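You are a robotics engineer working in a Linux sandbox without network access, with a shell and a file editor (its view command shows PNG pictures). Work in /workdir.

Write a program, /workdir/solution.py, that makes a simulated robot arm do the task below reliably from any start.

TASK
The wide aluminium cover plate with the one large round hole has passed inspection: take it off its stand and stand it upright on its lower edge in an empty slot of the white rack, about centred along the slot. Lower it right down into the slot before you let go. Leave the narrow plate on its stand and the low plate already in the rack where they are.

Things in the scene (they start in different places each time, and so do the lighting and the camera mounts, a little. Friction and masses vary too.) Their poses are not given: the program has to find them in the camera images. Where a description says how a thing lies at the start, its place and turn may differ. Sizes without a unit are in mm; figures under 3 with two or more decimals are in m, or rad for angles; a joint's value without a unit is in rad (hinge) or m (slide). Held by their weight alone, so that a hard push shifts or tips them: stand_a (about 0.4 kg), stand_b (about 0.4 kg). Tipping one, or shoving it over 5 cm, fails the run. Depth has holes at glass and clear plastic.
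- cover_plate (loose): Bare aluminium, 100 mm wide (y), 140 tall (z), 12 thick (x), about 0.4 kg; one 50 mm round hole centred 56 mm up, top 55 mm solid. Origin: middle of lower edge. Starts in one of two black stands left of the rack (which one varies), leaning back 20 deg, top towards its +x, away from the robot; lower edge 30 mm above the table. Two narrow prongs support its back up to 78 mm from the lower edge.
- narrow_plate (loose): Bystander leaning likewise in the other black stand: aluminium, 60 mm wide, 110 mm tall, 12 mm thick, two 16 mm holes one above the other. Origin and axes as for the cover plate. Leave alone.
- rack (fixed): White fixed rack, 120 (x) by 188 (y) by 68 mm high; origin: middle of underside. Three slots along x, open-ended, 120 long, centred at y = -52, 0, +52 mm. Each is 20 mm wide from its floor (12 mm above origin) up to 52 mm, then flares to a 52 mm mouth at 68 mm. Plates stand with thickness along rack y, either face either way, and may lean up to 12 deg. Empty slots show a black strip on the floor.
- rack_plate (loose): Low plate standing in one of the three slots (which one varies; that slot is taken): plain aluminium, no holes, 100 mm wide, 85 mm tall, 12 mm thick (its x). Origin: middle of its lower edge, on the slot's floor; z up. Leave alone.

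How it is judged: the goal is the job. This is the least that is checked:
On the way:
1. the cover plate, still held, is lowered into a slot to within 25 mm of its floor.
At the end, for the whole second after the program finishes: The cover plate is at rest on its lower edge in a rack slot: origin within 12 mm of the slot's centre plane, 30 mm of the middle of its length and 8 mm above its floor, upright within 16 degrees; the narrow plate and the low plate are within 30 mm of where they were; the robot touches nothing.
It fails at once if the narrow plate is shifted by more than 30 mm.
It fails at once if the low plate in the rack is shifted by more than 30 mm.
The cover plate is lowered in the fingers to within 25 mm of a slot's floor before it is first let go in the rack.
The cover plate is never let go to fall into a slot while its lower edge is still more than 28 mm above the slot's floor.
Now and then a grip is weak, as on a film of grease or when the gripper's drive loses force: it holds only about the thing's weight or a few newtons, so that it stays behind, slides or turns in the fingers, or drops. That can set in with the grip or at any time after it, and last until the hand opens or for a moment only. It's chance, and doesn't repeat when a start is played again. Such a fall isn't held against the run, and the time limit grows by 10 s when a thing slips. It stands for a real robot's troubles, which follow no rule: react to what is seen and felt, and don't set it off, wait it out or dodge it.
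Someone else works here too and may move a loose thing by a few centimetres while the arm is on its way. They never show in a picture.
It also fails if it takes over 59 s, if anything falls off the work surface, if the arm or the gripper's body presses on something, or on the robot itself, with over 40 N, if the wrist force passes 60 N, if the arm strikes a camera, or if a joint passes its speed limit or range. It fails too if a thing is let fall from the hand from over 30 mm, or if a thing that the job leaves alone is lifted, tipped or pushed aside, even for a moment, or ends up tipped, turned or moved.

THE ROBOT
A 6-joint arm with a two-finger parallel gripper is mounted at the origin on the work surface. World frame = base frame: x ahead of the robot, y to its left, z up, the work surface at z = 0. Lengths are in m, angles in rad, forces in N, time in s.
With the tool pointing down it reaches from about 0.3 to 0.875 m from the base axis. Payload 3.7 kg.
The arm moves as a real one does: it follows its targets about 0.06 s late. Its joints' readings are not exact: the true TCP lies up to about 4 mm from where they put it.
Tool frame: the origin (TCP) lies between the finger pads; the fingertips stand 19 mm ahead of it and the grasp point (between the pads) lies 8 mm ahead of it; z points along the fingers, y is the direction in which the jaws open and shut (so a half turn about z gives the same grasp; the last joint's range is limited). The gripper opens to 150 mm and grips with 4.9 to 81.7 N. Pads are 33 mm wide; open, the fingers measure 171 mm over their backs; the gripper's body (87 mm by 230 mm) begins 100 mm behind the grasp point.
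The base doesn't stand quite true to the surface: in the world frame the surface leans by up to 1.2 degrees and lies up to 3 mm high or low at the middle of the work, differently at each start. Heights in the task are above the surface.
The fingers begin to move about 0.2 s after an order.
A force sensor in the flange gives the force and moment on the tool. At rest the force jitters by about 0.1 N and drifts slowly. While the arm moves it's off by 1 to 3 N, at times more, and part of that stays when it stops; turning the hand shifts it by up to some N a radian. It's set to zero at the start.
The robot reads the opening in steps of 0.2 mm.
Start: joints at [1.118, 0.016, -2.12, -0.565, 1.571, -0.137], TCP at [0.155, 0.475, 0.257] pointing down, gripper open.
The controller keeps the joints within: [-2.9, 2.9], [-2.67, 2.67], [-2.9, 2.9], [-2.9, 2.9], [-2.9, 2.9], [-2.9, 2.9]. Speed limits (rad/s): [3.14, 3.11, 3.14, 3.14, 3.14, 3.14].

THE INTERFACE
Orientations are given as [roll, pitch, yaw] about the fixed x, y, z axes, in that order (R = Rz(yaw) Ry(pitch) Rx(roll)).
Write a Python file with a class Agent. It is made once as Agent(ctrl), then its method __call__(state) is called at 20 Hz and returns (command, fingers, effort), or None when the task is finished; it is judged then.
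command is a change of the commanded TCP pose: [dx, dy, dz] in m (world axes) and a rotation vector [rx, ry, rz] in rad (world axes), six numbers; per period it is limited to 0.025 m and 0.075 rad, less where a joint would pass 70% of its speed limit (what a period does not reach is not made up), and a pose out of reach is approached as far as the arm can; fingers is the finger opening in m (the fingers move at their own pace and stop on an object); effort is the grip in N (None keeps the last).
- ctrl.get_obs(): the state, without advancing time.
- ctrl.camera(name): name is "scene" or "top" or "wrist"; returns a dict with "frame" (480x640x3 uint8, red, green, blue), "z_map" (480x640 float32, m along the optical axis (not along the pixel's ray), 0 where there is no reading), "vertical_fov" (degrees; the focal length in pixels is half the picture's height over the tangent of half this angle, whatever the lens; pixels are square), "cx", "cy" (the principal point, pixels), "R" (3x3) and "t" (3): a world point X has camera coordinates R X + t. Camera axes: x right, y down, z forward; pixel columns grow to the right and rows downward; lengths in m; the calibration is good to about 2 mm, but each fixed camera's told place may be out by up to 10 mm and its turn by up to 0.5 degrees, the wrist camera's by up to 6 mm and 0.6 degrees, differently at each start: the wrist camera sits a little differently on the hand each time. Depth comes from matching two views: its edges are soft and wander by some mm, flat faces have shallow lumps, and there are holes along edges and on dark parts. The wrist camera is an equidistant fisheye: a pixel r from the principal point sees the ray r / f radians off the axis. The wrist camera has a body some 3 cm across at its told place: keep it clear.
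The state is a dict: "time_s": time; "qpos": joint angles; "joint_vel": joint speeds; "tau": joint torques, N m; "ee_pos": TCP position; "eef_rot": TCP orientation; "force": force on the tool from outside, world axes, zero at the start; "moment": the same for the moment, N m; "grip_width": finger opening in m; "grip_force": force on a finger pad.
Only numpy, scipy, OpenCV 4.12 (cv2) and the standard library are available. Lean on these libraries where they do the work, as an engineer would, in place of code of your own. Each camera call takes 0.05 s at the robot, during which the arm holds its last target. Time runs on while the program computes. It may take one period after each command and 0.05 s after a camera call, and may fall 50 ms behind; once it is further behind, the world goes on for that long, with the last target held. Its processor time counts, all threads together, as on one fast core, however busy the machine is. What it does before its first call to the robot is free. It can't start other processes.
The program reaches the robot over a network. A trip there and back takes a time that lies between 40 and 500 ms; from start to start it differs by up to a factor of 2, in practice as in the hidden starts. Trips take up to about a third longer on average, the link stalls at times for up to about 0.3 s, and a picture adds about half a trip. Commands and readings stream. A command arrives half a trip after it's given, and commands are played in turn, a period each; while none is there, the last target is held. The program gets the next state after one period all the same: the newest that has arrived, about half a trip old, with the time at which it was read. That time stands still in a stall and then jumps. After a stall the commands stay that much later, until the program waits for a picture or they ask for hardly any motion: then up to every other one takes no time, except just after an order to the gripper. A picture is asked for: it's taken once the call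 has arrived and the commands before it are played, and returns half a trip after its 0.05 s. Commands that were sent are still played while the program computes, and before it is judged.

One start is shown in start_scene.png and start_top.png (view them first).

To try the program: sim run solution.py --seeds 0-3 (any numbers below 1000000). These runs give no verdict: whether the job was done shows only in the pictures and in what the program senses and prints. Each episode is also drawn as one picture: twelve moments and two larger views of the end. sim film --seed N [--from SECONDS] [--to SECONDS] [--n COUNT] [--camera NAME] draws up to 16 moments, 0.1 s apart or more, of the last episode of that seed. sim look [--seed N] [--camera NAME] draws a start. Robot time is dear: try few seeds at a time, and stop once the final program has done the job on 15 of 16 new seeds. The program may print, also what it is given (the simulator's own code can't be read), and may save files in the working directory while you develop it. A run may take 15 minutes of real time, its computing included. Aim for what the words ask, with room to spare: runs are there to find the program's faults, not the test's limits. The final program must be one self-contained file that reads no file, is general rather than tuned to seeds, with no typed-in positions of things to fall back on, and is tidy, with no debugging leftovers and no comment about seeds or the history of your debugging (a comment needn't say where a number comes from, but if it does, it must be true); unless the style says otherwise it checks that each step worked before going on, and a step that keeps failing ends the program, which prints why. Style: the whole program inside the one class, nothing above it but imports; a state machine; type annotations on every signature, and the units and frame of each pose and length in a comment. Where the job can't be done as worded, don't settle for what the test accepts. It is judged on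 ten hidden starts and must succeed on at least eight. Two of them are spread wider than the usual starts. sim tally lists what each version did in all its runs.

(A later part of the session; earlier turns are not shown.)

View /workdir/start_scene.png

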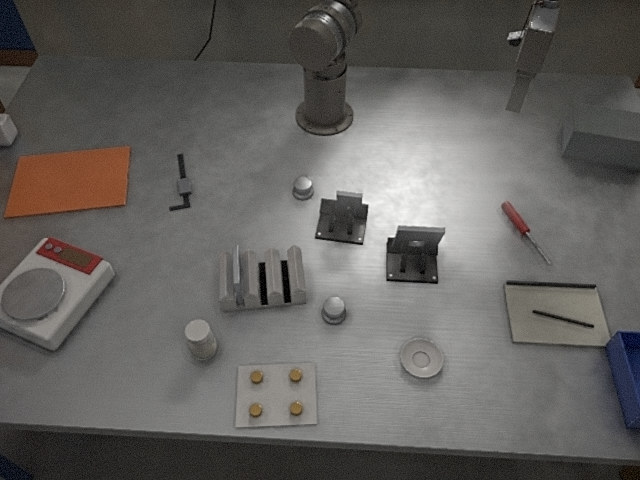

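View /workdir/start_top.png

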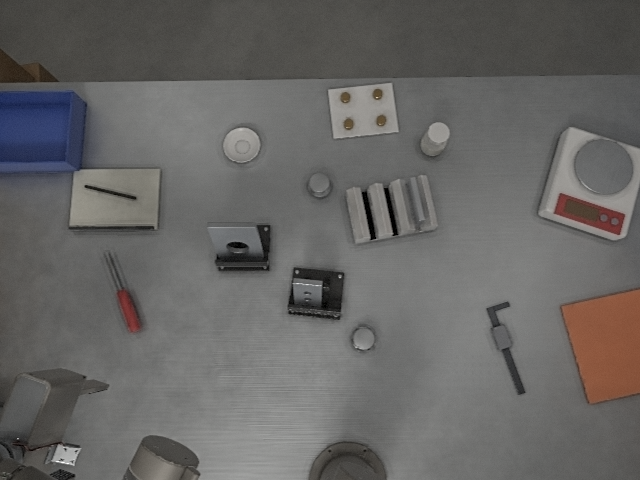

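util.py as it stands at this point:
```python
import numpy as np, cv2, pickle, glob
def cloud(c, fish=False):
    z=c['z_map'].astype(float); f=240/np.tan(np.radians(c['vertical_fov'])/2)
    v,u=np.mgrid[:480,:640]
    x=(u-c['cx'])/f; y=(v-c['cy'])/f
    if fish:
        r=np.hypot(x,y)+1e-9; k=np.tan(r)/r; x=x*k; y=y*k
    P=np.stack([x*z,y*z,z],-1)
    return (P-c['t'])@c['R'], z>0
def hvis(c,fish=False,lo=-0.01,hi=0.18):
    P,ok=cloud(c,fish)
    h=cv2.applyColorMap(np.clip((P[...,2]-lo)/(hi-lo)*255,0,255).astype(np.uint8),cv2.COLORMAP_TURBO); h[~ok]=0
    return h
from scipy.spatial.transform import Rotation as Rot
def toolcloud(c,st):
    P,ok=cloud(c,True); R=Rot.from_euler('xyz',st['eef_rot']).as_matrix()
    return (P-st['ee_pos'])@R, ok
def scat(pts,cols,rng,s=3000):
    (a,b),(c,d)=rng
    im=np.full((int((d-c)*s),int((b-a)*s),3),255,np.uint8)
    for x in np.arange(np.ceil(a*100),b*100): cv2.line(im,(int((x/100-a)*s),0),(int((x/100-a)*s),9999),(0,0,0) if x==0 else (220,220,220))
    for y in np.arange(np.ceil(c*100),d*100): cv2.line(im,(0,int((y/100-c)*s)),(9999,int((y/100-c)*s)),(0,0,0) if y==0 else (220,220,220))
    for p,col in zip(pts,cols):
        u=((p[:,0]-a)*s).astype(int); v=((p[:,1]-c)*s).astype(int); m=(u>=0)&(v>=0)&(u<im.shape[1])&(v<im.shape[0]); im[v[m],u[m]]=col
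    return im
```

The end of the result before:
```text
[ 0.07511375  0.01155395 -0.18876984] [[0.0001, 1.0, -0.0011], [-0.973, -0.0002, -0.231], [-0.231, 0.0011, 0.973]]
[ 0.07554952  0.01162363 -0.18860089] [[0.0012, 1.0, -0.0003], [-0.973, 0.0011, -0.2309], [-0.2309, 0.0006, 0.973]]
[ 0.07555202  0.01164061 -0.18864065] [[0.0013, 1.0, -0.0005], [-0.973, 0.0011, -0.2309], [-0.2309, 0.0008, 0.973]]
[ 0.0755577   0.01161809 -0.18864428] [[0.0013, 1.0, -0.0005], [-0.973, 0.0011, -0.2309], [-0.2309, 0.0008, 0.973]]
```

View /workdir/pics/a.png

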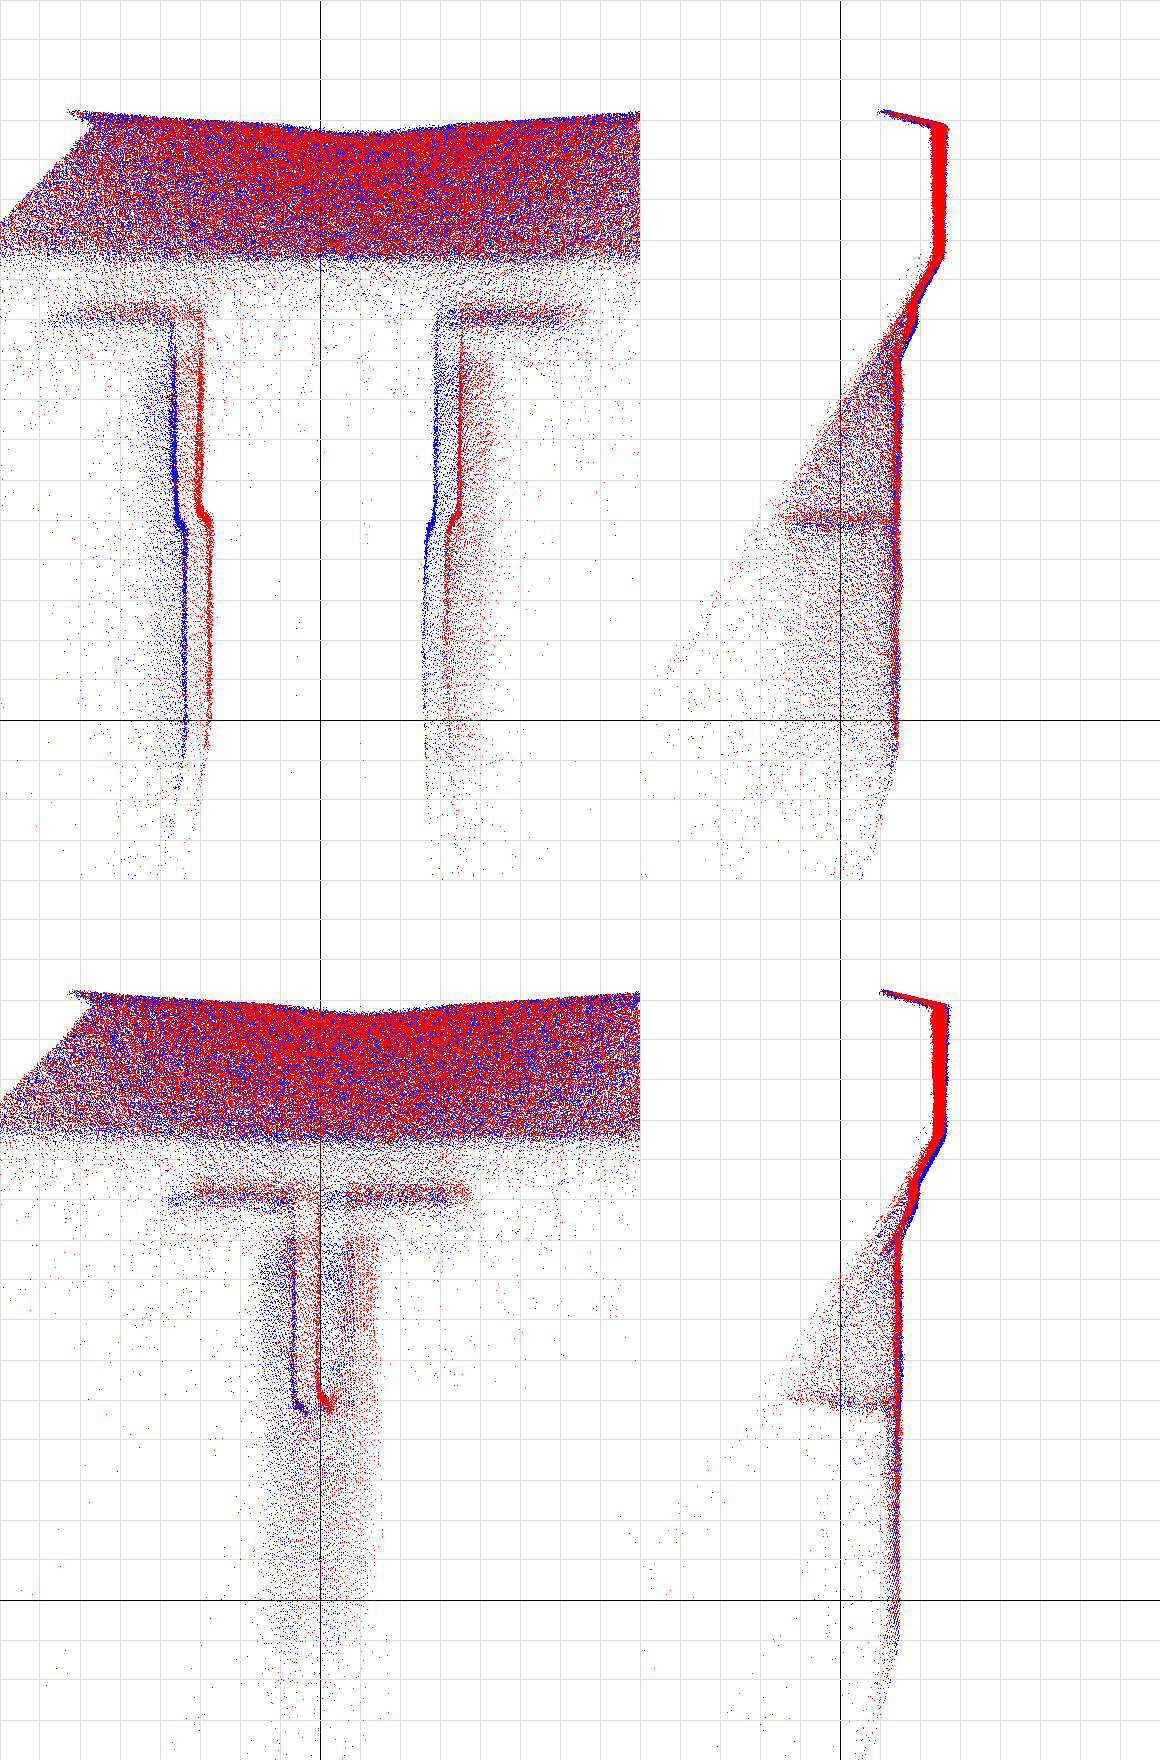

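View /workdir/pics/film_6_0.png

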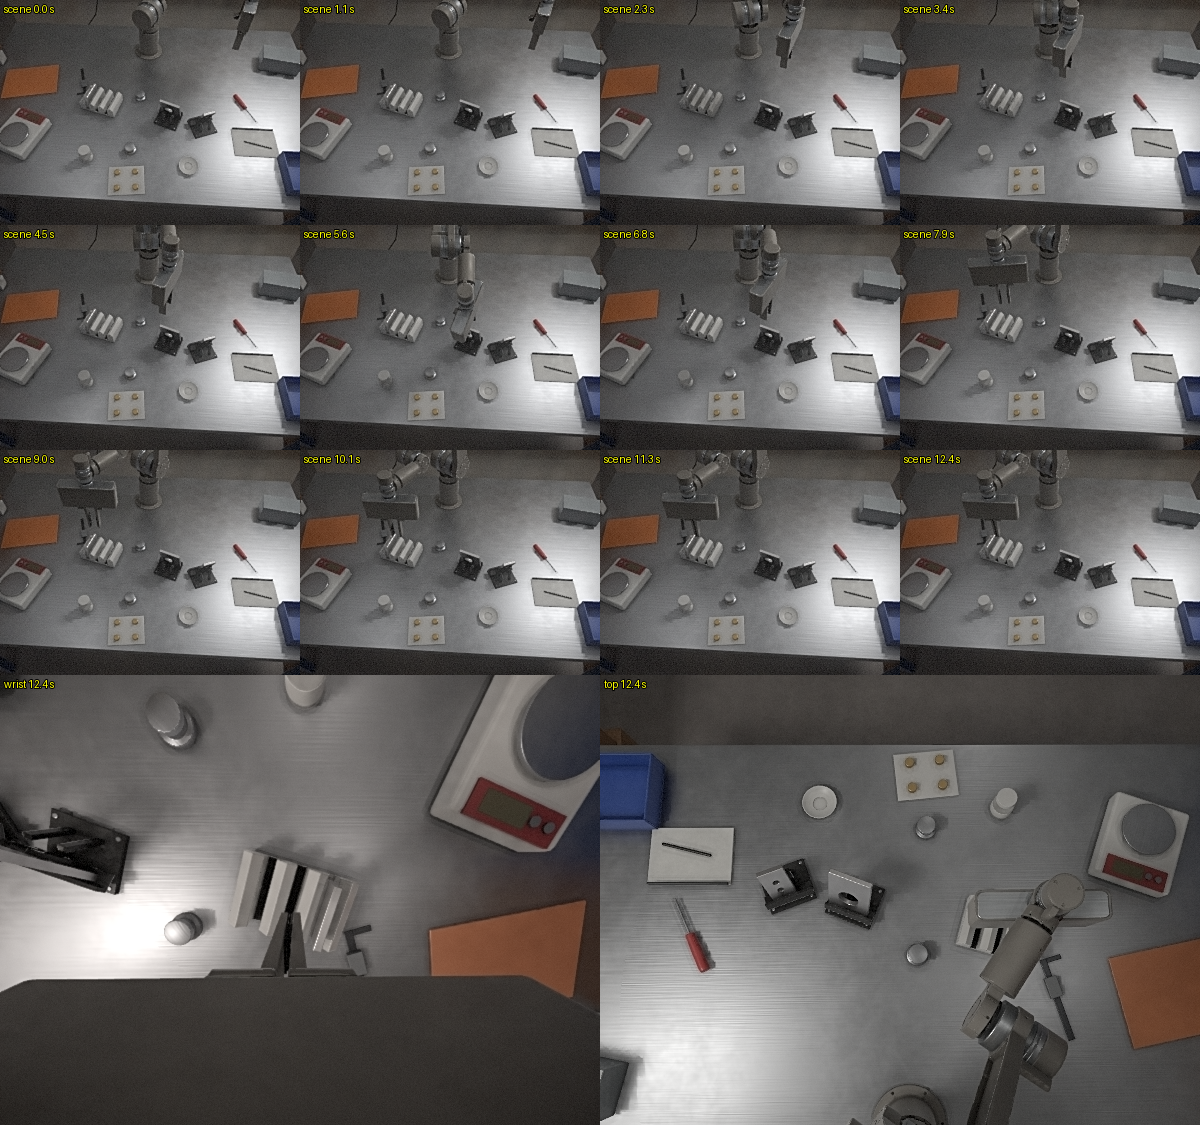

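```bash
cd /workdir; cat > an1.py <<'E'
from util import *
from scipy.optimize import least_squares
np.set_printoptions(precision=4,suppress=True,linewidth=200)
def cal(c,st):
    Q,ok=toolcloud(c,st); Q=Q[ok]; w=st['grip_width']/2
    s=np.sign(Q[:,1])
    m=(abs(abs(Q[:,1])-w)<0.01)&(abs(Q[:,0])<0.009)&(Q[:,2]>-0.042)&(Q[:,2]<0.005)
    q=Q[m]; s=s[m]
    r=least_squares(lambda p:q[:,1]-p[0]-p[1]*(q[:,2]+.02)-s*(w+p[2]),[0,0,0],loss='cauchy',f_scale=5e-4)
    y0=r.x[0]
    m=(abs(abs(Q[:,1]-y0)-w-0.005)<0.002)&(Q[:,2]>-0.07)&(Q[:,2]<-0.01)&(Q[:,0]<0.03)
    print('  y0,slope,gap',r.x*[1e3,57.3,1e3],(s>0).sum(),(s<0).sum(),'x',np.median(Q[m,0])*1e3,m.sum())
def plane(c):
    P,ok=cloud(c,True); Q=P[ok&(abs(P[...,2])<0.025)&(P[...,0]>0.1)&(P[...,0]<0.85)&(c['z_map']<0.6)][::5]
    for t in (0.01,0.005,0.003,0.002,0.002):
        A=np.c_[Q[:,:2]-[.5,0],np.ones(len(Q))]; k=np.linalg.lstsq(A,Q[:,2],rcond=None)[0]; r=A@k-Q[:,2]; Q=Q[abs(r)<t]
    return k*[57.3,57.3,1e3],r.std()*1e3
for f in sorted(glob.glob('data/g*.pkl')):
    d=pickle.load(open(f,'rb')); print(f,plane(d['wrist'])); cal(d['wrist'],d['st'])
L=[]
for f in sorted(glob.glob('data/e_*')):
    log,p=pickle.load(open(f,'rb')); L+=log
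    for n in ('face','face2','pre','rack','rack2'):
        print(f,n,plane(p[n])); cal(p[n],p[n]['st'])
    print([(round(s['time_s'],2),round(s['grip_width']*1e3)) for s in log[:45:2]])
q=np.array([s['qpos'] for s in L]); X=np.array([s['ee_pos'] for s in L]); R=Rot.from_euler('xyz',[s['eef_rot'] for s in L])
def fk(q,p,s5=1):
    rz=lambda a:Rot.from_rotvec(np.outer(a,[0,0,1])); ry=lambda a:Rot.from_rotvec(np.outer(a,[0,1,0]))
    r1=rz(q[:,0]); r2=r1*ry(q[:,1]); r3=r2*ry(-q[:,2]); r4=r3*ry(q[:,3]); r5=r4*rz(s5*q[:,4])
    pos=np.array([0,0,p[0]])+r1.apply([0,p[1],0])+r2.apply([p[6],0,p[2]])+r3.apply([p[7],0,p[3]])+r4.apply([0,0,p[4]])+r5.apply([0,s5*-p[5],0])
    return pos,r5
for s5 in (1,-1):
    r=least_squares(lambda p:(fk(q,p,s5)[0]-X).ravel(),np.ones(8)*.1); print(s5,r.x,abs(r.fun).max())
    r5=fk(q,r.x,s5)[1]; E=(r5.inv()*R)
    for i in (0,100,170): print(q[i],E[i].as_matrix().round(3).tolist())
E
python3 an1.py; python3 -c "
from util import *
f=sorted(glob.glob('data/e_*'))[0]
log,p=pickle.load(open(f,'rb'))
pts=[]
for n in ('face','face2','pre'):
    P,ok=cloud(p[n],True); Q=(P[ok]-[0.469,0.201,0])@Rot.from_euler('z',1.8075-np.pi/2).as_matrix(); pts.append(Q[abs(Q[:,1])<0.04][:,[0,2]]*[1,-1])
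a=scat(pts,[(255,0,0),(0,0,255),(0,150,0)],((-.12,.1),(-.19,.02)),4000)
pts=[]
for n in ('rack','rack2'):
    P,ok=cloud(p[n],True); Q=(P[ok]-[0.577,-0.16,0])@Rot.from_euler('z',0.17).as_matrix(); pts.append(Q[abs(Q[:,0])<0.04][:,[1,2]]*[1,-1])
b=scat(pts,[(255,0,0),(0,0,255)],((-.11,.12),(-.19,.02)),4000)
cv2.imwrite('pics/a.png',np.hstack([a,b]))"
```

View /workdir/pics/a.png

```text
data/g0_892.pkl (array([-0.5079,  0.8682,  6.5248]), np.float64(0.8418731057395004))
  y0,slope,gap [ 2.1666 -0.9268 -0.4565] 1016 1059 x 14.182277129033295 924
data/g1_899.pkl (array([0.8349, 0.4291, 0.7694]), np.float64(0.8511695429792129))
  y0,slope,gap [0.3995 0.2503 0.1028] 904 1203 x 15.184513349860023 1614
data/g2_895.pkl (array([-1.1189,  0.0356,  2.2681]), np.float64(0.8446766292125714))
  y0,slope,gap [-3.5796  0.2743  0.3937] 943 1139 x 13.12749145848301 1587
data/g3_897.pkl (array([0.4801, 0.9029, 0.4735]), np.float64(0.8453651855898393))
  y0,slope,gap [1.5617 0.5142 0.4326] 846 1128 x 10.296874778143552 1875
data/e_0.47_0.20.pkl face (array([-0.8734, -0.1134,  3.977 ]), np.float64(0.8605846677820752))
  y0,slope,gap [-3.822  -0.0487 -0.0062] 236 659 x 13.952268937835449 1201
data/e_0.47_0.20.pkl face2 (array([-0.8664, -0.1197,  4.2068]), np.float64(0.8579071127704597))
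  y0,slope,gap [-2.801  -0.5697  0.1623] 251 702 x 14.311773924257988 1404
data/e_0.47_0.20.pkl pre (array([-0.8878, -0.0779,  5.4339]), np.float64(0.8311005430940512))
  y0,slope,gap [-1.9723 -0.0381  0.0158] 245 724 x 14.04463077113957 1372
data/e_0.47_0.20.pkl rack (array([-0.9242,  0.0501,  4.7272]), np.float64(0.845144425810872))
  y0,slope,gap [-3.3797  0.0864  0.5159] 72 542 x 14.478747264678777 1418
data/e_0.47_0.20.pkl rack2 (array([-0.9202,  0.0578,  4.7067]), np.float64(0.7901843149797523))
  y0,slope,gap [-3.5722  0.5692  0.4306] 97 551 x 13.424478961031816 1582
[(0.0, 150), (0.53, 150), (0.6, 150), (0.71, 150), (0.82, 150), (0.88, 150), (1.02, 145), (1.13, 128), (1.2, 116), (1.34, 91), (1.43, 77), (1.53, 62), (1.64, 60), (1.72, 60), (1.81, 60), (1.94, 60), (2.03, 60), (2.12, 60), (2.23, 60), (2.34, 60), (2.42, 60), (3.14, 60), (3.23, 60)]
data/e_0.55_0.13.pkl face (array([-0.3158,  0.766 , 10.5768]), np.float64(0.8568505389959491))
  y0,slope,gap [ 1.946  -0.0153 -0.3851] 336 662 x 13.926890911120486 1399
data/e_0.55_0.13.pkl face2 (array([-0.3133,  0.7663, 11.1988]), np.float64(0.855300451179953))
  y0,slope,gap [ 2.6994 -0.1931 -0.263 ] 344 648 x 14.530451574848561 1475
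data/e_0.55_0.13.pkl pre (array([-0.2964,  0.7927, 10.2848]), np.float64(0.8522634136761851))
  y0,slope,gap [ 4.3115 -0.4908 -0.3376] 351 691 x 14.273914747049346 1492
data/e_0.55_0.13.pkl rack (array([ 0.0266,  1.04  , 12.9509]), np.float64(0.8421189901571136))
  y0,slope,gap [ 2.6285 -0.0239 -0.1178] 76 366 x 13.866557251749777 1437
data/e_0.55_0.13.pkl rack2 (array([ 0.0361,  1.0502, 12.2678]), np.float64(0.7958430862374584))
  y0,slope,gap [ 2.2794 -0.7195  0.1099] 86 396 x 13.773946605922642 1207
[(0.0, 150), (0.47, 150), (0.57, 150), (0.66, 150), (0.78, 150), (0.88, 148), (0.96, 136), (1.07, 118), (1.18, 97), (1.25, 85), (1.38, 64), (1.48, 61), (1.57, 60), (1.67, 60), (1.76, 60), (1.87, 60), (1.97, 60), (2.07, 60), (2.14, 60), (2.25, 60), (2.34, 60), (2.48, 60), (2.55, 60)]
1 [ 0.2746  0.0682  0.4156  0.3268  0.2126  0.2578 -0.     -0.    ] 1.5085177551554807e-10
[ 1.1182  0.0164 -2.1196 -0.5643  1.5708 -0.1368] [[0.136, -0.991, -0.0], [-0.0, 0.0, -1.0], [0.991, 0.136, -0.0]]
[ 0.1195  0.0196 -2.0834 -0.5337  1.5714 -1.3197] [[0.969, -0.248, -0.0], [-0.0, 0.0, -1.0], [0.248, 0.969, 0.0]]
[ 1.0612 -0.0285 -2.1607 -0.5619  1.5708 -0.1929] [[0.192, -0.981, 0.0], [-0.0, -0.0, -1.0], [0.981, 0.192, -0.0]]
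-1 [ 0.1947  0.0709  0.3946  0.3104  0.2112  0.1915 -0.0018 -0.0306] 0.05387609066666525
[ 1.1182  0.0164 -2.1196 -0.5643  1.5708 -0.1368] [[-0.136, 0.991, -0.0], [-0.0, 0.0, 1.0], [0.991, 0.136, 0.0]]
[ 0.1195  0.0196 -2.0834 -0.5337  1.5714 -1.3197] [[-0.969, 0.248, -0.001], [-0.001, 0.0, 1.0], [0.248, 0.969, 0.0]]
[ 1.0612 -0.0285 -2.1607 -0.5619  1.5708 -0.1929] [[-0.192, 0.981, 0.0], [0.0, -0.0, 1.0], [0.981, 0.192, -0.0]]
```

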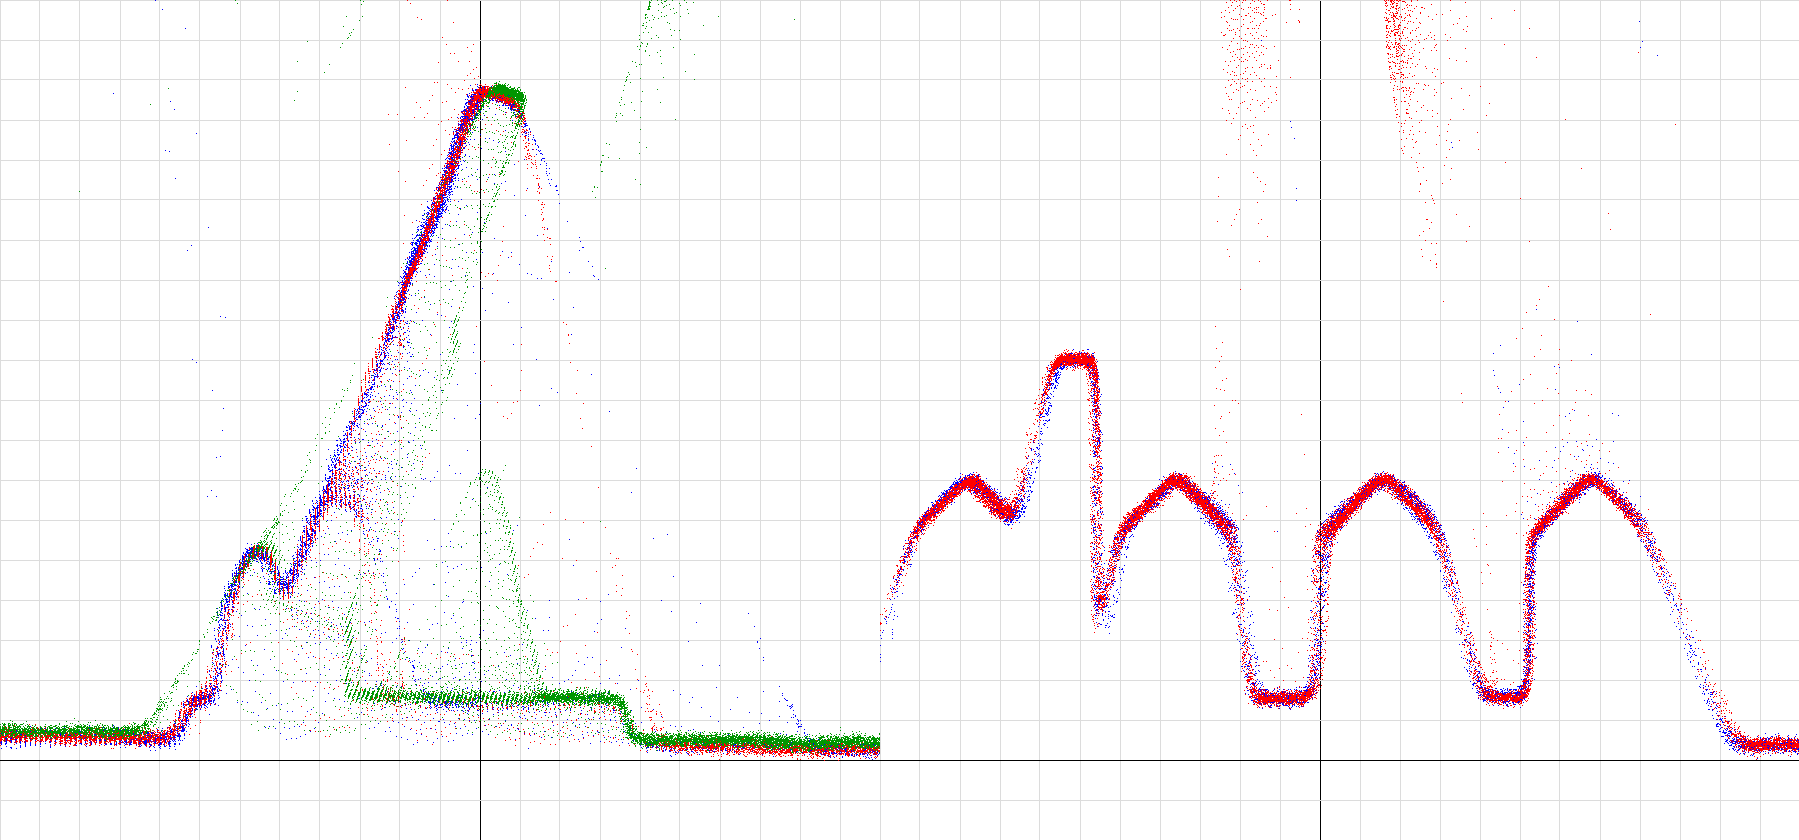

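```bash
cd /workdir; cat > an2.py <<'E'
from util import *
from scipy.optimize import least_squares
np.set_printoptions(precision=2,suppress=True,linewidth=200)
def cal(c,st):
    Q,ok=toolcloud(c,st); Q=Q[ok]; w=st['grip_width']/2
    m=(abs(abs(Q[:,1])-w)<0.012)&(abs(Q[:,0])<0.007)&(Q[:,2]>-0.08)&(Q[:,2]<0.005)
    q=Q[m]; s=np.sign(q[:,1])
    r=least_squares(lambda p:s*(q[:,1]-p[0])-w-p[2]-p[3]/(1+np.exp((q[:,2]-p[1])/0.001)),[0,-.05,0,.003],loss='cauchy',f_scale=7e-4,x_scale=1e-3)
    y0=r.x[0]
    m=(abs(abs(Q[:,1]-y0)-w-0.006)<0.002)&(Q[:,2]>-0.07)&(Q[:,2]<-0.01)&(Q[:,0]<0.03)
    b=(abs(Q[:,1])<0.05)&(Q[:,2]>-0.14)&(Q[:,2]<-0.125)
    print('  y0,z,gap,step',r.x*1e3,(s>0).sum(),(s<0).sum(),'x %.1f %.1f'%(np.median(Q[m,0])*1e3,np.median(Q[b,0])*1e3),m.sum())
    return q
pts=[]
for f in sorted(glob.glob('data/g*.pkl')):
    d=pickle.load(open(f,'rb')); pts.append(cal(d['wrist'],d['st']))
for f in sorted(glob.glob('data/e_*')):
    log,p=pickle.load(open(f,'rb'))
    for n in ('face','face2','pre','rack','rack2'): cal(p[n],p[n]['st'])
cv2.imwrite('pics/a.png',np.hstack([scat([q[:,[1,2]]*[s,1] for q in pts],[(255,0,0),(0,0,255),(0,150,0),(0,0,0)],((.05,.1),(-.09,.02)),8000) for s in (1,-1)]))
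E
python3 an2.py
```

View /workdir/pics/a.png

```text
  y0,z,gap,step [  2.43 -50.81  -0.54   2.47] 1959 2036 x 14.3 24.8 623
  y0,z,gap,step [  0.62 -49.45   0.14   2.51] 1654 2019 x 17.4 28.0 677
  y0,z,gap,step [ -3.57 -48.31   0.36   2.4 ] 1773 2116 x 14.4 25.2 797
  y0,z,gap,step [  1.3  -45.13   0.43   2.38] 1724 2150 x 12.7 23.0 832
  y0,z,gap,step [ -3.69 -48.82   0.06   2.57] 692 1511 x 14.2 24.8 957
  y0,z,gap,step [ -2.46 -46.96   0.35   2.35] 711 1501 x 14.7 25.3 1009
  y0,z,gap,step [ -1.68 -46.27   0.16   2.52] 707 1478 x 14.4 25.0 985
  y0,z,gap,step [ -3.55 -48.03   0.42   2.25] 255 1123 x 14.8 25.3 990
  y0,z,gap,step [ -3.83 -45.4    0.27   2.34] 294 1175 x 13.8 24.8 1107
  y0,z,gap,step [  2.25 -50.65  -0.23   2.81] 904 1458 x 14.3 24.8 1005
  y0,z,gap,step [  2.92 -49.03  -0.17   2.79] 902 1431 x 14.9 25.3 1011
  y0,z,gap,step [  4.64 -47.54  -0.18   2.67] 880 1463 x 14.6 25.3 1052
  y0,z,gap,step [  2.56 -50.6   -0.18   3.03] 392 986 x 14.3 24.7 1043
  y0,z,gap,step [  2.17 -49.09  -0.04   2.52] 404 1043 x 13.9 24.7 1065
```

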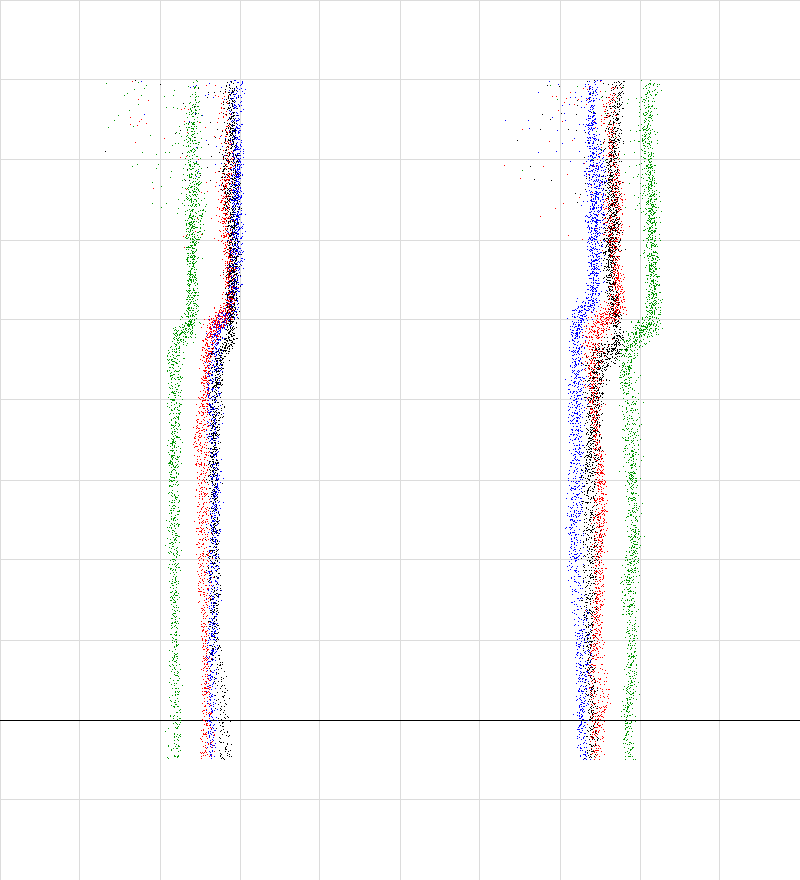

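```bash
cd /workdir; cat > solution.py <<'E'
from collections import Counter
from types import SimpleNamespace
from typing import Any, Callable, Generator, Optional

import cv2
import numpy as np
from scipy import ndimage, optimize, spatial
from scipy.spatial.transform import Rotation


class Agent:
    """Takes the cover plate off its stand and stands it in an empty slot of the rack."""

    Array = np.ndarray
    View = SimpleNamespace
    Motion = Generator[np.ndarray, None, bool]
    State = Generator[np.ndarray, None, str]

    PERIOD = 0.05
    WIDTH, HEIGHT, THICKNESS = 0.100, 0.140, 0.012
    HOLE_Z, HOLE_RADIUS = 0.056, 0.025
    SLOTS, SLOT_FLOOR = (-0.052, 0.0, 0.052), 0.012
    SHOULDER_Z, SIDE_OFFSET = 0.2746, 0.0682
    UPPER_ARM, FOREARM, WRIST, HAND = 0.4156, 0.3268, 0.2126, 0.2578
    PAD_BACK_Z, FINGER_SIDE_X = -0.0485, 0.0147
    GRIP = 20.0
    MAX_VISITS = 6

    def __init__(self, ctrl: Any) -> None:
        self.ctrl = ctrl
        self.state = {}
        self.forces = []
        self.opening = 0.150
        self.effort = self.GRIP
        self.rays = {}
        self.why = ""
        self.machine = self._run()

    def __call__(self, state: dict) -> Optional[tuple]:
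        self.state = state
        self.forces.append(np.array(state["force"]))
        command = next(self.machine, None)
        return None if command is None else (command, self.opening, self.effort)

    def _run(self) -> Generator[np.ndarray, None, None]:
        visits = Counter()
        name = "survey"
        self.target = self._measured_tool()
        while name != "done":
            visits[name] += 1
            if visits[name] > self.MAX_VISITS:
                print(f"giving up: step '{name}' keeps failing ({self.why})")
                return
            name = yield from getattr(self, "_state_" + name)()

    def _retry(self, state: str, why: str) -> str:
        self.why = why
        print(f"{self.state['time_s']:.1f} s: {why}")
        return state

    # ---------------------------------------------------------------- states
    def _state_survey(self) -> State:
        yield from self._wait(1)
        if not self._calibrate_wrist():
            return self._retry("survey", "fingers not seen")
        view = self._look("top")
        self.relief = self._height_map(view)
        self.rack = self._find_rack(view)
        self.plate = self._find_leaning_plate(view)
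        if self.rack is None or self.plate is None:
            return self._retry("survey", "rack or plate not seen")
        return "inspect"

    def _state_inspect(self) -> State:
        centre = self._apply(self.plate, [0, 0, self.HEIGHT / 2])
        yaw = np.arctan2(self.plate[1, 0], self.plate[0, 0]) + np.pi / 2
        tool = self._pose(Rotation.from_euler("xyz", [np.pi, 0, yaw]).as_matrix(), [*centre[:2], 0.26])
        tool = tool @ self._shift(-0.06, -0.09, 0)
        tool[:2, 3] *= max(1.0, 0.32 / np.hypot(*tool[:2, 3]))
        self.opening = 0.06
        yield from self._move(tool)
        view = yield from self._settled_look()
        plate = self._find_plate_face(view, centre, 0.16)
        if plate is None:
            return self._retry("inspect", "cover plate not recognised")
        self.plate = plate
        return "approach"

    def _state_approach(self) -> State:
        grasp = self._pose(Rotation.from_euler("xyz", [np.pi, 0, np.pi / 2]).as_matrix(), [0, 0, self.HEIGHT - 0.028])
        self.held = np.linalg.inv(grasp)
        yield from self._move(self.plate @ grasp @ self._shift(0, 0, -0.07))
        view = yield from self._settled_look()
        plate = self._fit_top_edge(view, self.plate)
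        if plate is None:
            return self._retry("inspect", "plate moved")
        self.plate = plate
        self.opening = 0.04
        yield from self._move(self.plate @ grasp, 0.10, guard=10.0)
        yield from self._settled_look()
        self.opening = 0.0
        yield from self._wait(20)
        yield from self._settled_look()
        yield from self._move(self.target @ self._shift(0, 0, -0.012), 0.05)
        yield from self._settled_look()
        yield from self._move(self.target @ self._shift(0, 0, -0.04), 0.1)
        up = self._pose(self.target[:3, :3] @ Rotation.from_euler("x", 0).as_matrix(), self.target[:3, 3])
        up[2, 3] = 0.29
        yield from self._move(up, 0.2)
        slot = self._choose_slot(self._look("top")) if False else None
        goal = self.rack @ self._shift(0, 0, 0.175) @ self._turn("z", -np.pi / 2) @ grasp
        yield from self._move(goal, 0.25)
        view = yield from self._settled_look()
        self.rack = self._refine_rack(view, self.rack)
        slot = self._choose_slot(view)
        seat = lambda h: self.rack @ self._shift(0, slot, self.SLOT_FLOOR + h) @ self._turn("z", -np.pi / 2) @ grasp
        yield from self._move(seat(0.10), 0.1)
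        yield from self._move(seat(0.07), 0.1)
        view = yield from self._settled_look()
        self.rack = self._refine_rack(view, self.rack)
        yield from self._move(seat(0.07), 0.1)
        yield from self._move(seat(0.008), 0.06, guard=10.0)
        yield from self._settled_look()
        yield from self._move(seat(-0.005), 0.008, guard=5.0)
        yield from self._settled_look()
        self.opening = 0.035
        yield from self._wait(15)
        yield from self._move(self.target @ self._shift(0, 0, -0.08), 0.15)
        yield from self._settled_look()
        return "done"

    # ---------------------------------------------------------------- motion
    def _wait(self, periods: int) -> Motion:
        for _ in range(periods):
            yield np.zeros(6)
        return True

    def _settled_look(self) -> Generator[np.ndarray, None, View]:
        yield from self._wait(4)
        view = self._look("wrist")
        yield from self._wait(1)
        return view

    def _step_to(self, tool: Array) -> Array:
        turn = Rotation.from_matrix(tool[:3, :3] @ self.target[:3, :3].T).as_rotvec()
        command = np.r_[tool[:3, 3] - self.target[:3, 3], turn]
        self.target = tool
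        return command

    def _move(self, goal: Array, speed: float = 0.35, guard: Optional[float] = None) -> Motion:
        start = self.target
        turn = Rotation.from_matrix(goal[:3, :3] @ start[:3, :3].T).as_rotvec()
        shift = goal[:3, 3] - start[:3, 3]
        cruise = max(np.linalg.norm(shift) / speed, np.linalg.norm(turn) / 1.1, 0.05)
        ramp = int(np.clip(speed / 0.5, 0.15, 0.6) / self.PERIOD)
        pace = np.convolve(np.ones(int(np.ceil(cruise / self.PERIOD))), np.hanning(ramp + 2)[1:-1])
        rest = np.median(self.forces[-3:], axis=0)
        for s in np.cumsum(pace) / pace.sum():
            if guard and np.linalg.norm(self.forces[-1] - rest) > guard:
                return False
            yield self._step_to(self._pose(Rotation.from_rotvec(s * turn).as_matrix() @ start[:3, :3], start[:3, 3] + s * shift))
        return True

    # ---------------------------------------------------------------- geometry
    @staticmethod
    def _pose(rotation: Array, position: Any) -> Array:
        pose = np.eye(4)
        pose[:3, :3], pose[:3, 3] = rotation, position
        return pose

    def _shift(self, x: float, y: float, z: float) -> Array:
        return self._pose(np.eye(3), [x, y, z])

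    def _turn(self, axis: str, angle: float) -> Array:
        return self._pose(Rotation.from_euler(axis, angle).as_matrix(), [0, 0, 0])

    @staticmethod
    def _apply(pose: Array, points: Any) -> Array:
        return np.asarray(points) @ pose[:3, :3].T + pose[:3, 3]

    @staticmethod
    def _into(pose: Array, points: Any) -> Array:
        return (np.asarray(points) - pose[:3, 3]) @ pose[:3, :3]

    def _measured_tool(self) -> Array:
        return self._pose(Rotation.from_euler("xyz", self.state["eef_rot"]).as_matrix(), self.state["ee_pos"])

    # ---------------------------------------------------------------- perception
    def _look(self, name: str) -> View:
        shot = self.ctrl.camera(name)
        view = self.View(depth=shot["z_map"], centre=np.array([shot["cx"], shot["cy"]]), tool=None)
        view.focal = view.depth.shape[0] / 2 / np.tan(np.radians(shot["vertical_fov"]) / 2)
        view.camera = np.linalg.inv(self._pose(shot["R"], shot["t"]))
        if name not in self.rays:
            rows, columns = np.indices(view.depth.shape)
            slope = (np.dstack([columns, rows]) - view.centre) / view.focal
            if name == "wrist":
                angle = np.linalg.norm(slope, axis=2, keepdims=True) + 1e-9
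                slope *= np.tan(angle) / angle
                self.told_mount = np.linalg.inv(self._measured_tool()) @ view.camera
                self.mount = self.told_mount
            self.rays[name] = np.dstack([slope, np.ones(view.depth.shape)])
        if name == "wrist":
            view.tool = view.camera @ np.linalg.inv(self.told_mount)
            view.camera = view.tool @ self.mount
        view.grid = self._apply(view.camera, self.rays[name] * view.depth[..., None])
        view.valid = view.depth > 0
        jump = cv2.dilate(view.depth, np.ones((3, 3))) - cv2.erode(np.where(view.valid, view.depth, 9).astype("f"), np.ones((3, 3)))
        view.points = view.grid[view.valid & (jump < 0.06 * view.depth)]
        view.table = self._fit_table(view.points[::23])
        return view

    def _fit_table(self, points: Array) -> Array:
        points = points[(points[:, 0] > 0.15) & (np.hypot(points[:, 0], points[:, 1]) < 0.9)]
        design = np.c_[points[:, :2], np.ones(len(points))]
        plane = np.zeros(3)
        for band in (0.03, 0.012, 0.006, 0.004, 0.003):
            near = np.abs(design @ plane - points[:, 2]) < band
            plane = np.linalg.lstsq(design[near], points[near, 2], rcond=None)[0]
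        return self._pose(Rotation.from_rotvec([plane[1], -plane[0], 0]).as_matrix(), [0, 0, plane[2]])

    def _calibrate_wrist(self) -> bool:
        view = self._look("wrist")
        x, y, z = self._into(view.tool, view.points).T
        half = self.state["grip_width"] / 2
        inner = (np.abs(np.abs(y) - half) < 0.012) & (np.abs(x) < 0.007) & (z > -0.08) & (z < 0.005)
        if min((y[inner] > 0).sum(), (y[inner] < 0).sum()) < 200:
            return False
        yi, zi = y[inner], z[inner]
        y0, z0, _ = optimize.least_squares(
            lambda p: np.abs(yi - p[0]) - half - p[2] - 0.00125 * (1 - np.tanh((zi - p[1]) / 0.002)),
            [0, self.PAD_BACK_Z, 0], loss="cauchy", f_scale=7e-4, x_scale=1e-3).x
        side = (np.abs(np.abs(y - y0) - half - 0.005) < 0.002) & (z > -0.07) & (z < -0.01) & (x < 0.03)
        if side.sum() < 100:
            return False
        self.mount = self._shift(self.FINGER_SIDE_X - np.median(x[side]), -y0, self.PAD_BACK_Z - z0) @ self.mount
        return True

    CELL, MAP_CORNER, MAP_SHAPE = 0.004, np.array([0.1, -0.7]), (225, 350)

    def _height_map(self, view: View) -> Array:
        points = self._into(view.table, view.points)
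        cells = np.round((points[:, :2] - self.MAP_CORNER) / self.CELL).astype(int)
        keep = np.all((cells >= 0) & (cells < self.MAP_SHAPE), axis=1) & (points[:, 2] < 0.2)
        relief = np.full(self.MAP_SHAPE, -1.0, "f")
        np.maximum.at(relief, tuple(cells[keep].T), points[keep, 2].astype("f"))
        nearest = ndimage.distance_transform_edt(relief == -1, return_distances=False, return_indices=True)
        return np.maximum(relief[tuple(nearest)], 0)

    @staticmethod
    def _gable(y: Array) -> tuple:
        off = np.abs(np.clip(np.round(y / 0.052 - 0.5), -2, 1) * 0.052 + 0.026 - y)
        return off, 0.068 - off

    def _find_rack(self, view: View) -> Optional[Array]:
        relief = np.minimum(self.relief, 0.06)
        u, v = (np.indices((65, 65)) - 32) * self.CELL
        best = (0.55, None)
        for yaw in np.radians(np.arange(-88, 90, 4)):
            x, y = u * np.cos(yaw) + v * np.sin(yaw), v * np.cos(yaw) - u * np.sin(yaw)
            off, top = self._gable(y)
            model = np.where(off < 0.018, np.minimum(top, 0.06), 0.025) * (np.abs(x) < 0.06) * (np.abs(y) < 0.094)
            score = cv2.matchTemplate(relief, cv2.GaussianBlur(model.astype("f"), (0, 0), 1), cv2.TM_CCOEFF_NORMED)
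            _, peak, _, (column, row) = cv2.minMaxLoc(score)
            if peak > best[0]:
                x0, y0 = self.MAP_CORNER + (np.array([row, column]) + 32) * self.CELL
                best = (peak, view.table @ self._shift(x0, y0, 0) @ self._turn("z", yaw))
        self.dbg = best[0]
        return best[1]

    def _refine_rack(self, view: View, rack: Array) -> Optional[Array]:
        guess = np.linalg.inv(view.table) @ rack
        rack = view.table @ self._shift(*guess[:2, 3], 0) @ self._turn("z", np.arctan2(guess[1, 0], guess[0, 0]))
        points = self._into(rack, view.points)
        points = points[(np.abs(points[:, 0]) < 0.09) & (np.abs(points[:, 1]) < 0.12) & (np.abs(points[:, 2] - 0.062) < 0.007)]
        if len(points) < 500:
            return None
        points = points[::len(points) // 1500 + 1]

        def misfit(p: np.ndarray) -> np.ndarray:
            y = points[:, 1] * np.cos(p[1]) - points[:, 0] * np.sin(p[1]) - p[0]
            return self._gable(y)[1] + p[2] - points[:, 2]

        starts = [(y, yaw, 0) for y in np.arange(-0.024, 0.025, 0.004) for yaw in np.arange(-0.09, 0.1, 0.03)]
        start = min(starts, key=lambda p: np.minimum(np.abs(misfit(p)), 0.006).sum())
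        fit = optimize.least_squares(misfit, start, loss="cauchy", f_scale=0.001, x_scale=[1, 20, 1])
        good = np.abs(fit.fun) < 0.002
        self.dbg = (good.mean(), fit.x)
        if good.mean() < 0.6:
            return None
        x = points[good, 0] * np.cos(fit.x[1]) + points[good, 1] * np.sin(fit.x[1])
        ends = np.percentile(x, [1, 99])
        self.dbg += (ends,)
        return rack @ self._turn("z", fit.x[1]) @ self._shift(ends.mean(), fit.x[0], 0)

    def _choose_slot(self, view: View) -> Optional[float]:
        x, y, z = self._into(self.rack, view.points).T
        tall = (np.abs(x) < 0.07) & (z > 0.078) & (z < 0.105)
        counts = [np.sum(tall & (np.abs(y - slot) < 0.024)) for slot in self.SLOTS]
        taken = self.SLOTS[int(np.argmax(counts))]
        return max(self.SLOTS, key=lambda slot: abs(slot - taken) + 0.01 * slot)

    def _find_leaning_plate(self, view: View) -> Optional[Array]:
        grid = self._into(view.table, view.grid)
        arm = cv2.dilate((view.valid & (grid[..., 2] > 0.2)).astype("B"), np.ones((15, 15))) > 0
        reach = np.hypot(grid[..., 0], grid[..., 1])
        high = view.valid & ~arm & (grid[..., 2] > 0.11) & (reach > 0.25) & (reach < 0.9)
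        labels, _ = ndimage.label(cv2.dilate(high.astype("B"), np.ones((3, 3))))
        best = (0.025, None)
        for index, box in enumerate(ndimage.find_objects(labels), 1):
            points = grid[box][(labels[box] == index) & high[box]]
            if len(points) < 80:
                continue
            top = np.percentile(points[:, 2], 95)
            edge = points[points[:, 2] > top - 0.02, :2]
            along = np.linalg.eigh(np.cov(edge.T))[1][:, 1]
            along *= np.sign(edge[0, 0] * along[1] - edge[0, 1] * along[0])
            error = abs(top - 0.161) + 0.5 * abs(np.ptp(edge @ along) - self.WIDTH)
            if error < best[0]:
                pose = self._shift(*edge.mean(axis=0), top) @ self._turn("z", np.arctan2(-along[0], along[1]))
                best = (error, view.table @ pose @ self._turn("y", np.radians(20)) @ self._shift(0, 0, -self.HEIGHT))
        self.dbg = best[0]
        return best[1]

    def _flat_patches(self, points: Array, count: int) -> list:
        rng = np.random.default_rng(0)
        patches = []
        while len(patches) < count and len(points) > 100:
            seeds = points[rng.choice(len(points), 80)]
            around = points[spatial.cKDTree(points).query(seeds, 40)[1]]
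            means = around.mean(axis=1)
            normals = np.linalg.svd(around - means[:, None], full_matrices=False)[2][:, 2]
            offsets = points[None] - means[:, None]
            close = np.linalg.norm(offsets, axis=2) < 0.11
            members = close & (np.abs(np.einsum("spk,sk->sp", offsets, normals)) < 0.002)
            member = members[np.argmax(members.sum(axis=1))]
            if member.sum() < 80:
                break
            for _ in range(3):
                mean = points[member].mean(axis=0)
                axes = np.linalg.svd(points[member] - mean, full_matrices=False)[2]
                member = (np.abs((points - mean) @ axes[2]) < 0.002) & (np.linalg.norm(points - mean, axis=1) < 0.1)
            patches.append((mean, axes[2], axes[0]))
            points = points[~member]
        return patches

    def _face_evidence(self, view: View, plane: Array, y: Array, z: Array) -> Array:
        rays = self._into(view.camera, self._apply(plane, np.dstack([0 * y, y, z])))
        off_axis = np.hypot(rays[..., 0], rays[..., 1])
        pixels = view.centre + rays[..., :2] * (view.focal * np.arctan2(off_axis, rays[..., 2]) / off_axis)[..., None]
        depth = cv2.remap(view.depth, pixels.astype("f"), None, cv2.INTER_NEAREST)
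        behind = (depth / rays[..., 2] - 1) * -self._into(plane, view.camera[:3, 3])[0]
        return ((depth > 0) * ((np.abs(behind) < 0.003) - 1.0 * (behind >= 0.003))).astype("f")

    def _face_model(self, y: Array, z: Array) -> Array:
        outside = np.maximum(np.abs(y) - self.WIDTH / 2, np.abs(z) - self.HEIGHT / 2)
        hole = np.hypot(y, z + self.HEIGHT / 2 - self.HOLE_Z) < self.HOLE_RADIUS
        return np.where(hole | (outside > 0), -1.0 * (outside < 0.012), 1.0).astype("f")

    def _find_plate_face(self, view: View, near: Array, radius: float) -> Optional[Array]:
        points = view.points[np.linalg.norm(view.points - near, axis=1) < radius]
        points = points[self._into(view.table, points)[:, 2] > 0.006]
        points = points[np.unique(np.round(points / 0.004).astype(int) @ [1, 1000, 1000000], return_index=True)[1]]
        cell = 0.003
        model_y, model_z = (np.indices((69, 69)) - 34) * cell
        plane_y, plane_z = (np.indices((129, 129)) - 64) * cell
        angles = np.radians(np.arange(0, 360, 5))
        models = [self._face_model(model_y * np.cos(a) + model_z * np.sin(a), model_z * np.cos(a) - model_y * np.sin(a)) for a in angles]
        best = (0.0, None)
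        self.dbg = []
        for mean, normal, along in self._flat_patches(points, 6):
            normal = normal * np.sign(normal @ (mean - view.camera[:3, 3]))
            plane = self._pose(np.c_[normal, along, np.cross(normal, along)], mean)
            evidence = self._face_evidence(view, plane, plane_y, plane_z)
            peaks = [cv2.minMaxLoc(cv2.matchTemplate(evidence, model, cv2.TM_CCORR)) for model in models]
            index = int(np.argmax([peak[1] for peak in peaks]))
            column, row = peaks[index][3]
            face = plane @ self._shift(0, (row - 30) * cell, (column - 30) * cell) @ self._turn("x", angles[index])
            face, score = self._refine_face(view, face)
            self.dbg.append(round(score, 2))
            if score > best[0]:
                best = (score, face)
            if score > 0.75:
                break
        if best[0] < 0.5:
            return None
        return best[1] @ self._shift(self.THICKNESS / 2, 0, -self.HEIGHT / 2)

    def _refine_face(self, view: View, face: Array) -> tuple:
        x, y, z = self._into(face, view.points[np.abs(view.points - face[:3, 3]).max(axis=1) < 0.09]).T
        solid = (np.abs(x) < 0.003) & (np.abs(y) < 0.043) & (np.abs(z) < 0.063) & (np.hypot(y, z + 0.014) > 0.032)
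        if solid.sum() < 200:
            return face, 0.0
        dx, by_y, by_z = np.linalg.lstsq(np.c_[np.ones(len(x)), y, z][solid], x[solid], rcond=None)[0]
        face = face @ self._shift(dx, 0, 0) @ self._turn("y", by_z) @ self._turn("z", -by_y)
        y, z = (np.indices((201, 201)) - 100) * 0.001
        evidence = cv2.GaussianBlur(self._face_evidence(view, face, y, z), (0, 0), 1.5)
        y, z = np.mgrid[-0.061:0.062:0.002, -0.081:0.082:0.002]
        model = self._face_model(y, z)

        def disagreement(p: np.ndarray) -> float:
            c, s = np.cos(p[2] / 100), np.sin(p[2] / 100)
            at = [(c * y - s * z) * 1000 + 100 + p[0], (s * y + c * z) * 1000 + 100 + p[1]]
            return -float(np.sum(model * ndimage.map_coordinates(evidence, at, order=1)) / np.abs(model).sum())

        fit = optimize.minimize(disagreement, np.zeros(3), method="Nelder-Mead",
                                options={"initial_simplex": np.r_[np.zeros((1, 3)), 2 * np.eye(3)], "xatol": 0.2, "fatol": 1e-3})
        return face @ self._shift(0, fit.x[0] / 1000, fit.x[1] / 1000) @ self._turn("x", fit.x[2] / 100), -fit.fun

    def _fit_top_edge(self, view: View, plate: Array) -> Optional[Array]:
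        points = self._into(plate, view.points) - [0, 0, self.HEIGHT]
        edge = points[np.all(np.abs(points) < [0.018, 0.075, 0.007], axis=1)]
        if len(edge) < 300:
            return None
        ends = np.percentile(edge[:, 1], [0.5, 99.5])
        slope, x0 = np.polyfit(edge[:, 1], edge[:, 0], 1)
        self.dbg = (ends, slope, x0, np.median(edge[:, 2]), len(edge))
        if abs(np.ptp(ends) - self.WIDTH) > 0.012 or abs(x0) > 0.008:
            return None
        return plate @ self._shift(x0, ends.mean(), np.median(edge[:, 2]))
E
cat > devtail.py <<'E'


import pickle, os, traceback
Base=Agent
class Agent(Base):
    def __init__(s,ctrl):
        s.shots=[]; s.log=[]; s.cur=''
        outer=s
        class C:
            def get_obs(_): return ctrl.get_obs()
            def camera(_,n):
                c=ctrl.camera(n); outer.shots.append(dict(name=n,shot=c,st=outer.state,cur=outer.cur,target=outer.target,opening=outer.opening,
                   **{k:getattr(outer,k,None) for k in('plate','rack','held','mount','slot')})); return c
        Base.__init__(s,C())
        for k in dir(Base):
            if k.startswith('_state_'):
                def mk(k,f):
                    def g():
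                        s.cur=k[7:]; print(f"[{s.state['time_s']:.1f} {s.cur} #{len(s.shots)}]",end=' ' ); return f()
                    return g
                setattr(s,k,mk(k,getattr(s,k)))
    def __call__(s,st):
        try: r=Base.__call__(s,st)
        except Exception: traceback.print_exc(); print(traceback.format_exc()); r=None
        s.log.append(dict(st,target=getattr(s,'target',None),cur=s.cur,opening=s.opening,nshot=len(s.shots)))
        if r is None:
            tag='%05d'%(int(abs(s.shots[1]['shot']['t'][0])*1e7)%100000)
            pickle.dump((s.log,s.shots),open(f'/workdir/data/r_{tag}.pkl','wb')); print('\ntag',tag)
        return r
E
cat > off.py <<'E'
from util import *
import time, importlib, solution
np.set_printoptions(precision=4,suppress=True,linewidth=200)
class Fake:
    def camera(s,n): return s.next
def mk(wr,st):
    f=Fake(); a=solution.Agent(f); a.state=st; f.next=wr; ok=a._calibrate_wrist(); return a,f
def desc(T): return None if T is None else (T[:3,3]*1e3).round(1).tolist()+Rot.from_matrix(T[:3,:3]).as_euler('xyz',degrees=True).round(1).tolist()
E
cat > t1.py <<'E'
from off import *
G=[pickle.load(open(f,'rb')) for f in sorted(glob.glob('data/g*.pkl'))]
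A=[]
for d in G:
    t=time.process_time(); a,f=mk(d['wrist'],d['st']); f.next=d['top']; v=a._look('top'); t1=time.process_time(); a.relief=a._height_map(v)
    a.rack=a._find_rack(v); print(desc(a.rack),a.dbg); a.plate=a._find_leaning_plate(v); print(desc(a.plate),a.dbg,t1-t,time.process_time()-t1); A.append((a,f))
for fn,(a,f) in zip(sorted(glob.glob('data/e_*')),(A[2],A[0])):
    log,p=pickle.load(open(fn,'rb'))
    for n in ('face2','face'):
        f.next=p[n]; v=a._look('wrist'); t=time.process_time(); pl=a._find_plate_face(v,a._apply(a.plate,[0,0,.07]),0.16); print(n,desc(pl),a.dbg,time.process_time()-t)
    f.next=p['pre']; v=a._look('wrist'); print(desc(a._fit_top_edge(v,pl)),a.dbg)
    for n in ('rack','rack2','shut'):
        f.next=p[n]; v=a._look('wrist'); t=time.process_time(); r=a._refine_rack(v,a.rack); print(n,desc(r),a.dbg,time.process_time()-t,a._choose_slot(v))
E
python3 t1.py
```

```text
[452.0, -220.0, 4.7, 0.6, 0.3, -16.0] 0.9324888586997986
[502.6, 145.1, 35.9, 0.7, 20.3, -19.2] 0.007032269744245853 0.551421908 0.48694054799999975
[611.9, -152.0, 7.5, 0.3, -1.0, -16.0] 0.9248964190483093
[495.6, 231.0, 32.8, 0.4, 19.0, -20.1] 0.005388450518386531 0.4292910029999999 0.49549144700000003
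[579.9, -156.0, -4.1, 0.5, 1.0, 8.0] 0.9248769283294678
[418.5, 189.4, 26.3, 0.6, 21.0, 12.7] 0.00805964545438391 0.3996477399999998 0.484842757
[492.0, -316.0, -5.0, 0.9, -0.3, -4.0] 0.9266060590744019
[508.6, 131.2, 32.2, 1.0, 19.8, -12.6] 0.005847154544547636 0.349717375 0.4643133690000001
face2 [434.8, 177.3, 39.1, -0.3, 20.8, 13.8] [np.float64(0.63), np.float64(0.34), np.float64(0.27), np.float64(0.33), np.float64(0.21), np.float64(0.05)] 0.9338650040000003
face [433.7, 178.0, 37.9, 0.5, 20.9, 13.2] [np.float64(0.78)] 0.22707889399999992
[433.8, 178.0, 34.8, 0.5, 20.9, 13.2] (array([-0.0489,  0.0488]), np.float64(0.0010604198204152797), np.float64(0.0011692022481998925), np.float64(-0.002835590003717331), 1773)
rack [584.9, -172.4, 3.4, 0.2, 0.9, 8.5] (np.float64(0.8671023965141612), array([-0.017 ,  0.0081, -0.0002]), array([-0.0532,  0.0581])) 0.11287280400000022 0.052
rack2 [585.4, -172.4, 3.3, 0.2, 0.9, 8.5] (np.float64(0.912981455064194), array([-0.0171,  0.0081, -0.0002]), array([-0.0529,  0.0587])) 0.09484375600000039 0.052
shut [585.7, -172.2, 3.3, 0.2, 0.9, 8.5] (np.float64(0.9124356144223694), array([-0.0169,  0.0084, -0.0002]), array([-0.0527,  0.0592])) 0.09375972100000052 0.052
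face2 [500.3, 143.0, 44.4, 1.6, 20.8, -20.9] [np.float64(0.74), np.float64(0.33), np.float64(0.26), np.float64(0.33), np.float64(0.19), np.float64(0.14)] 1.0614970269999997
face [498.7, 142.5, 42.2, 1.1, 20.8, -20.7] [np.float64(0.77)] 0.21627172100000003
[500.4, 144.2, 39.2, 1.1, 20.8, -20.7] (array([-0.046 ,  0.0504]), np.float64(0.012951045254031835), np.float64(0.001991201491681573), np.float64(-0.002487435829775231), 1789)
rack [443.9, -223.3, 6.5, 1.0, 0.3, -15.9] (np.float64(0.8161094224924013), array([-0.0053,  0.002 , -0.0009]), array([-0.0621,  0.0483])) 0.1015553029999996 0.052
rack2 [445.1, -224.1, 5.8, 1.0, 0.3, -16.1] (np.float64(0.8662704309063893), array([-0.0058, -0.0024, -0.0009]), array([-0.0605,  0.0495])) 0.11293432299999928 0.052
shut [444.7, -224.1, 5.8, 1.0, 0.3, -16.2] (np.float64(0.855755894590846), array([-0.006 , -0.0034, -0.0008]), array([-0.0614,  0.0497])) 0.11200119999999991 0.052
```

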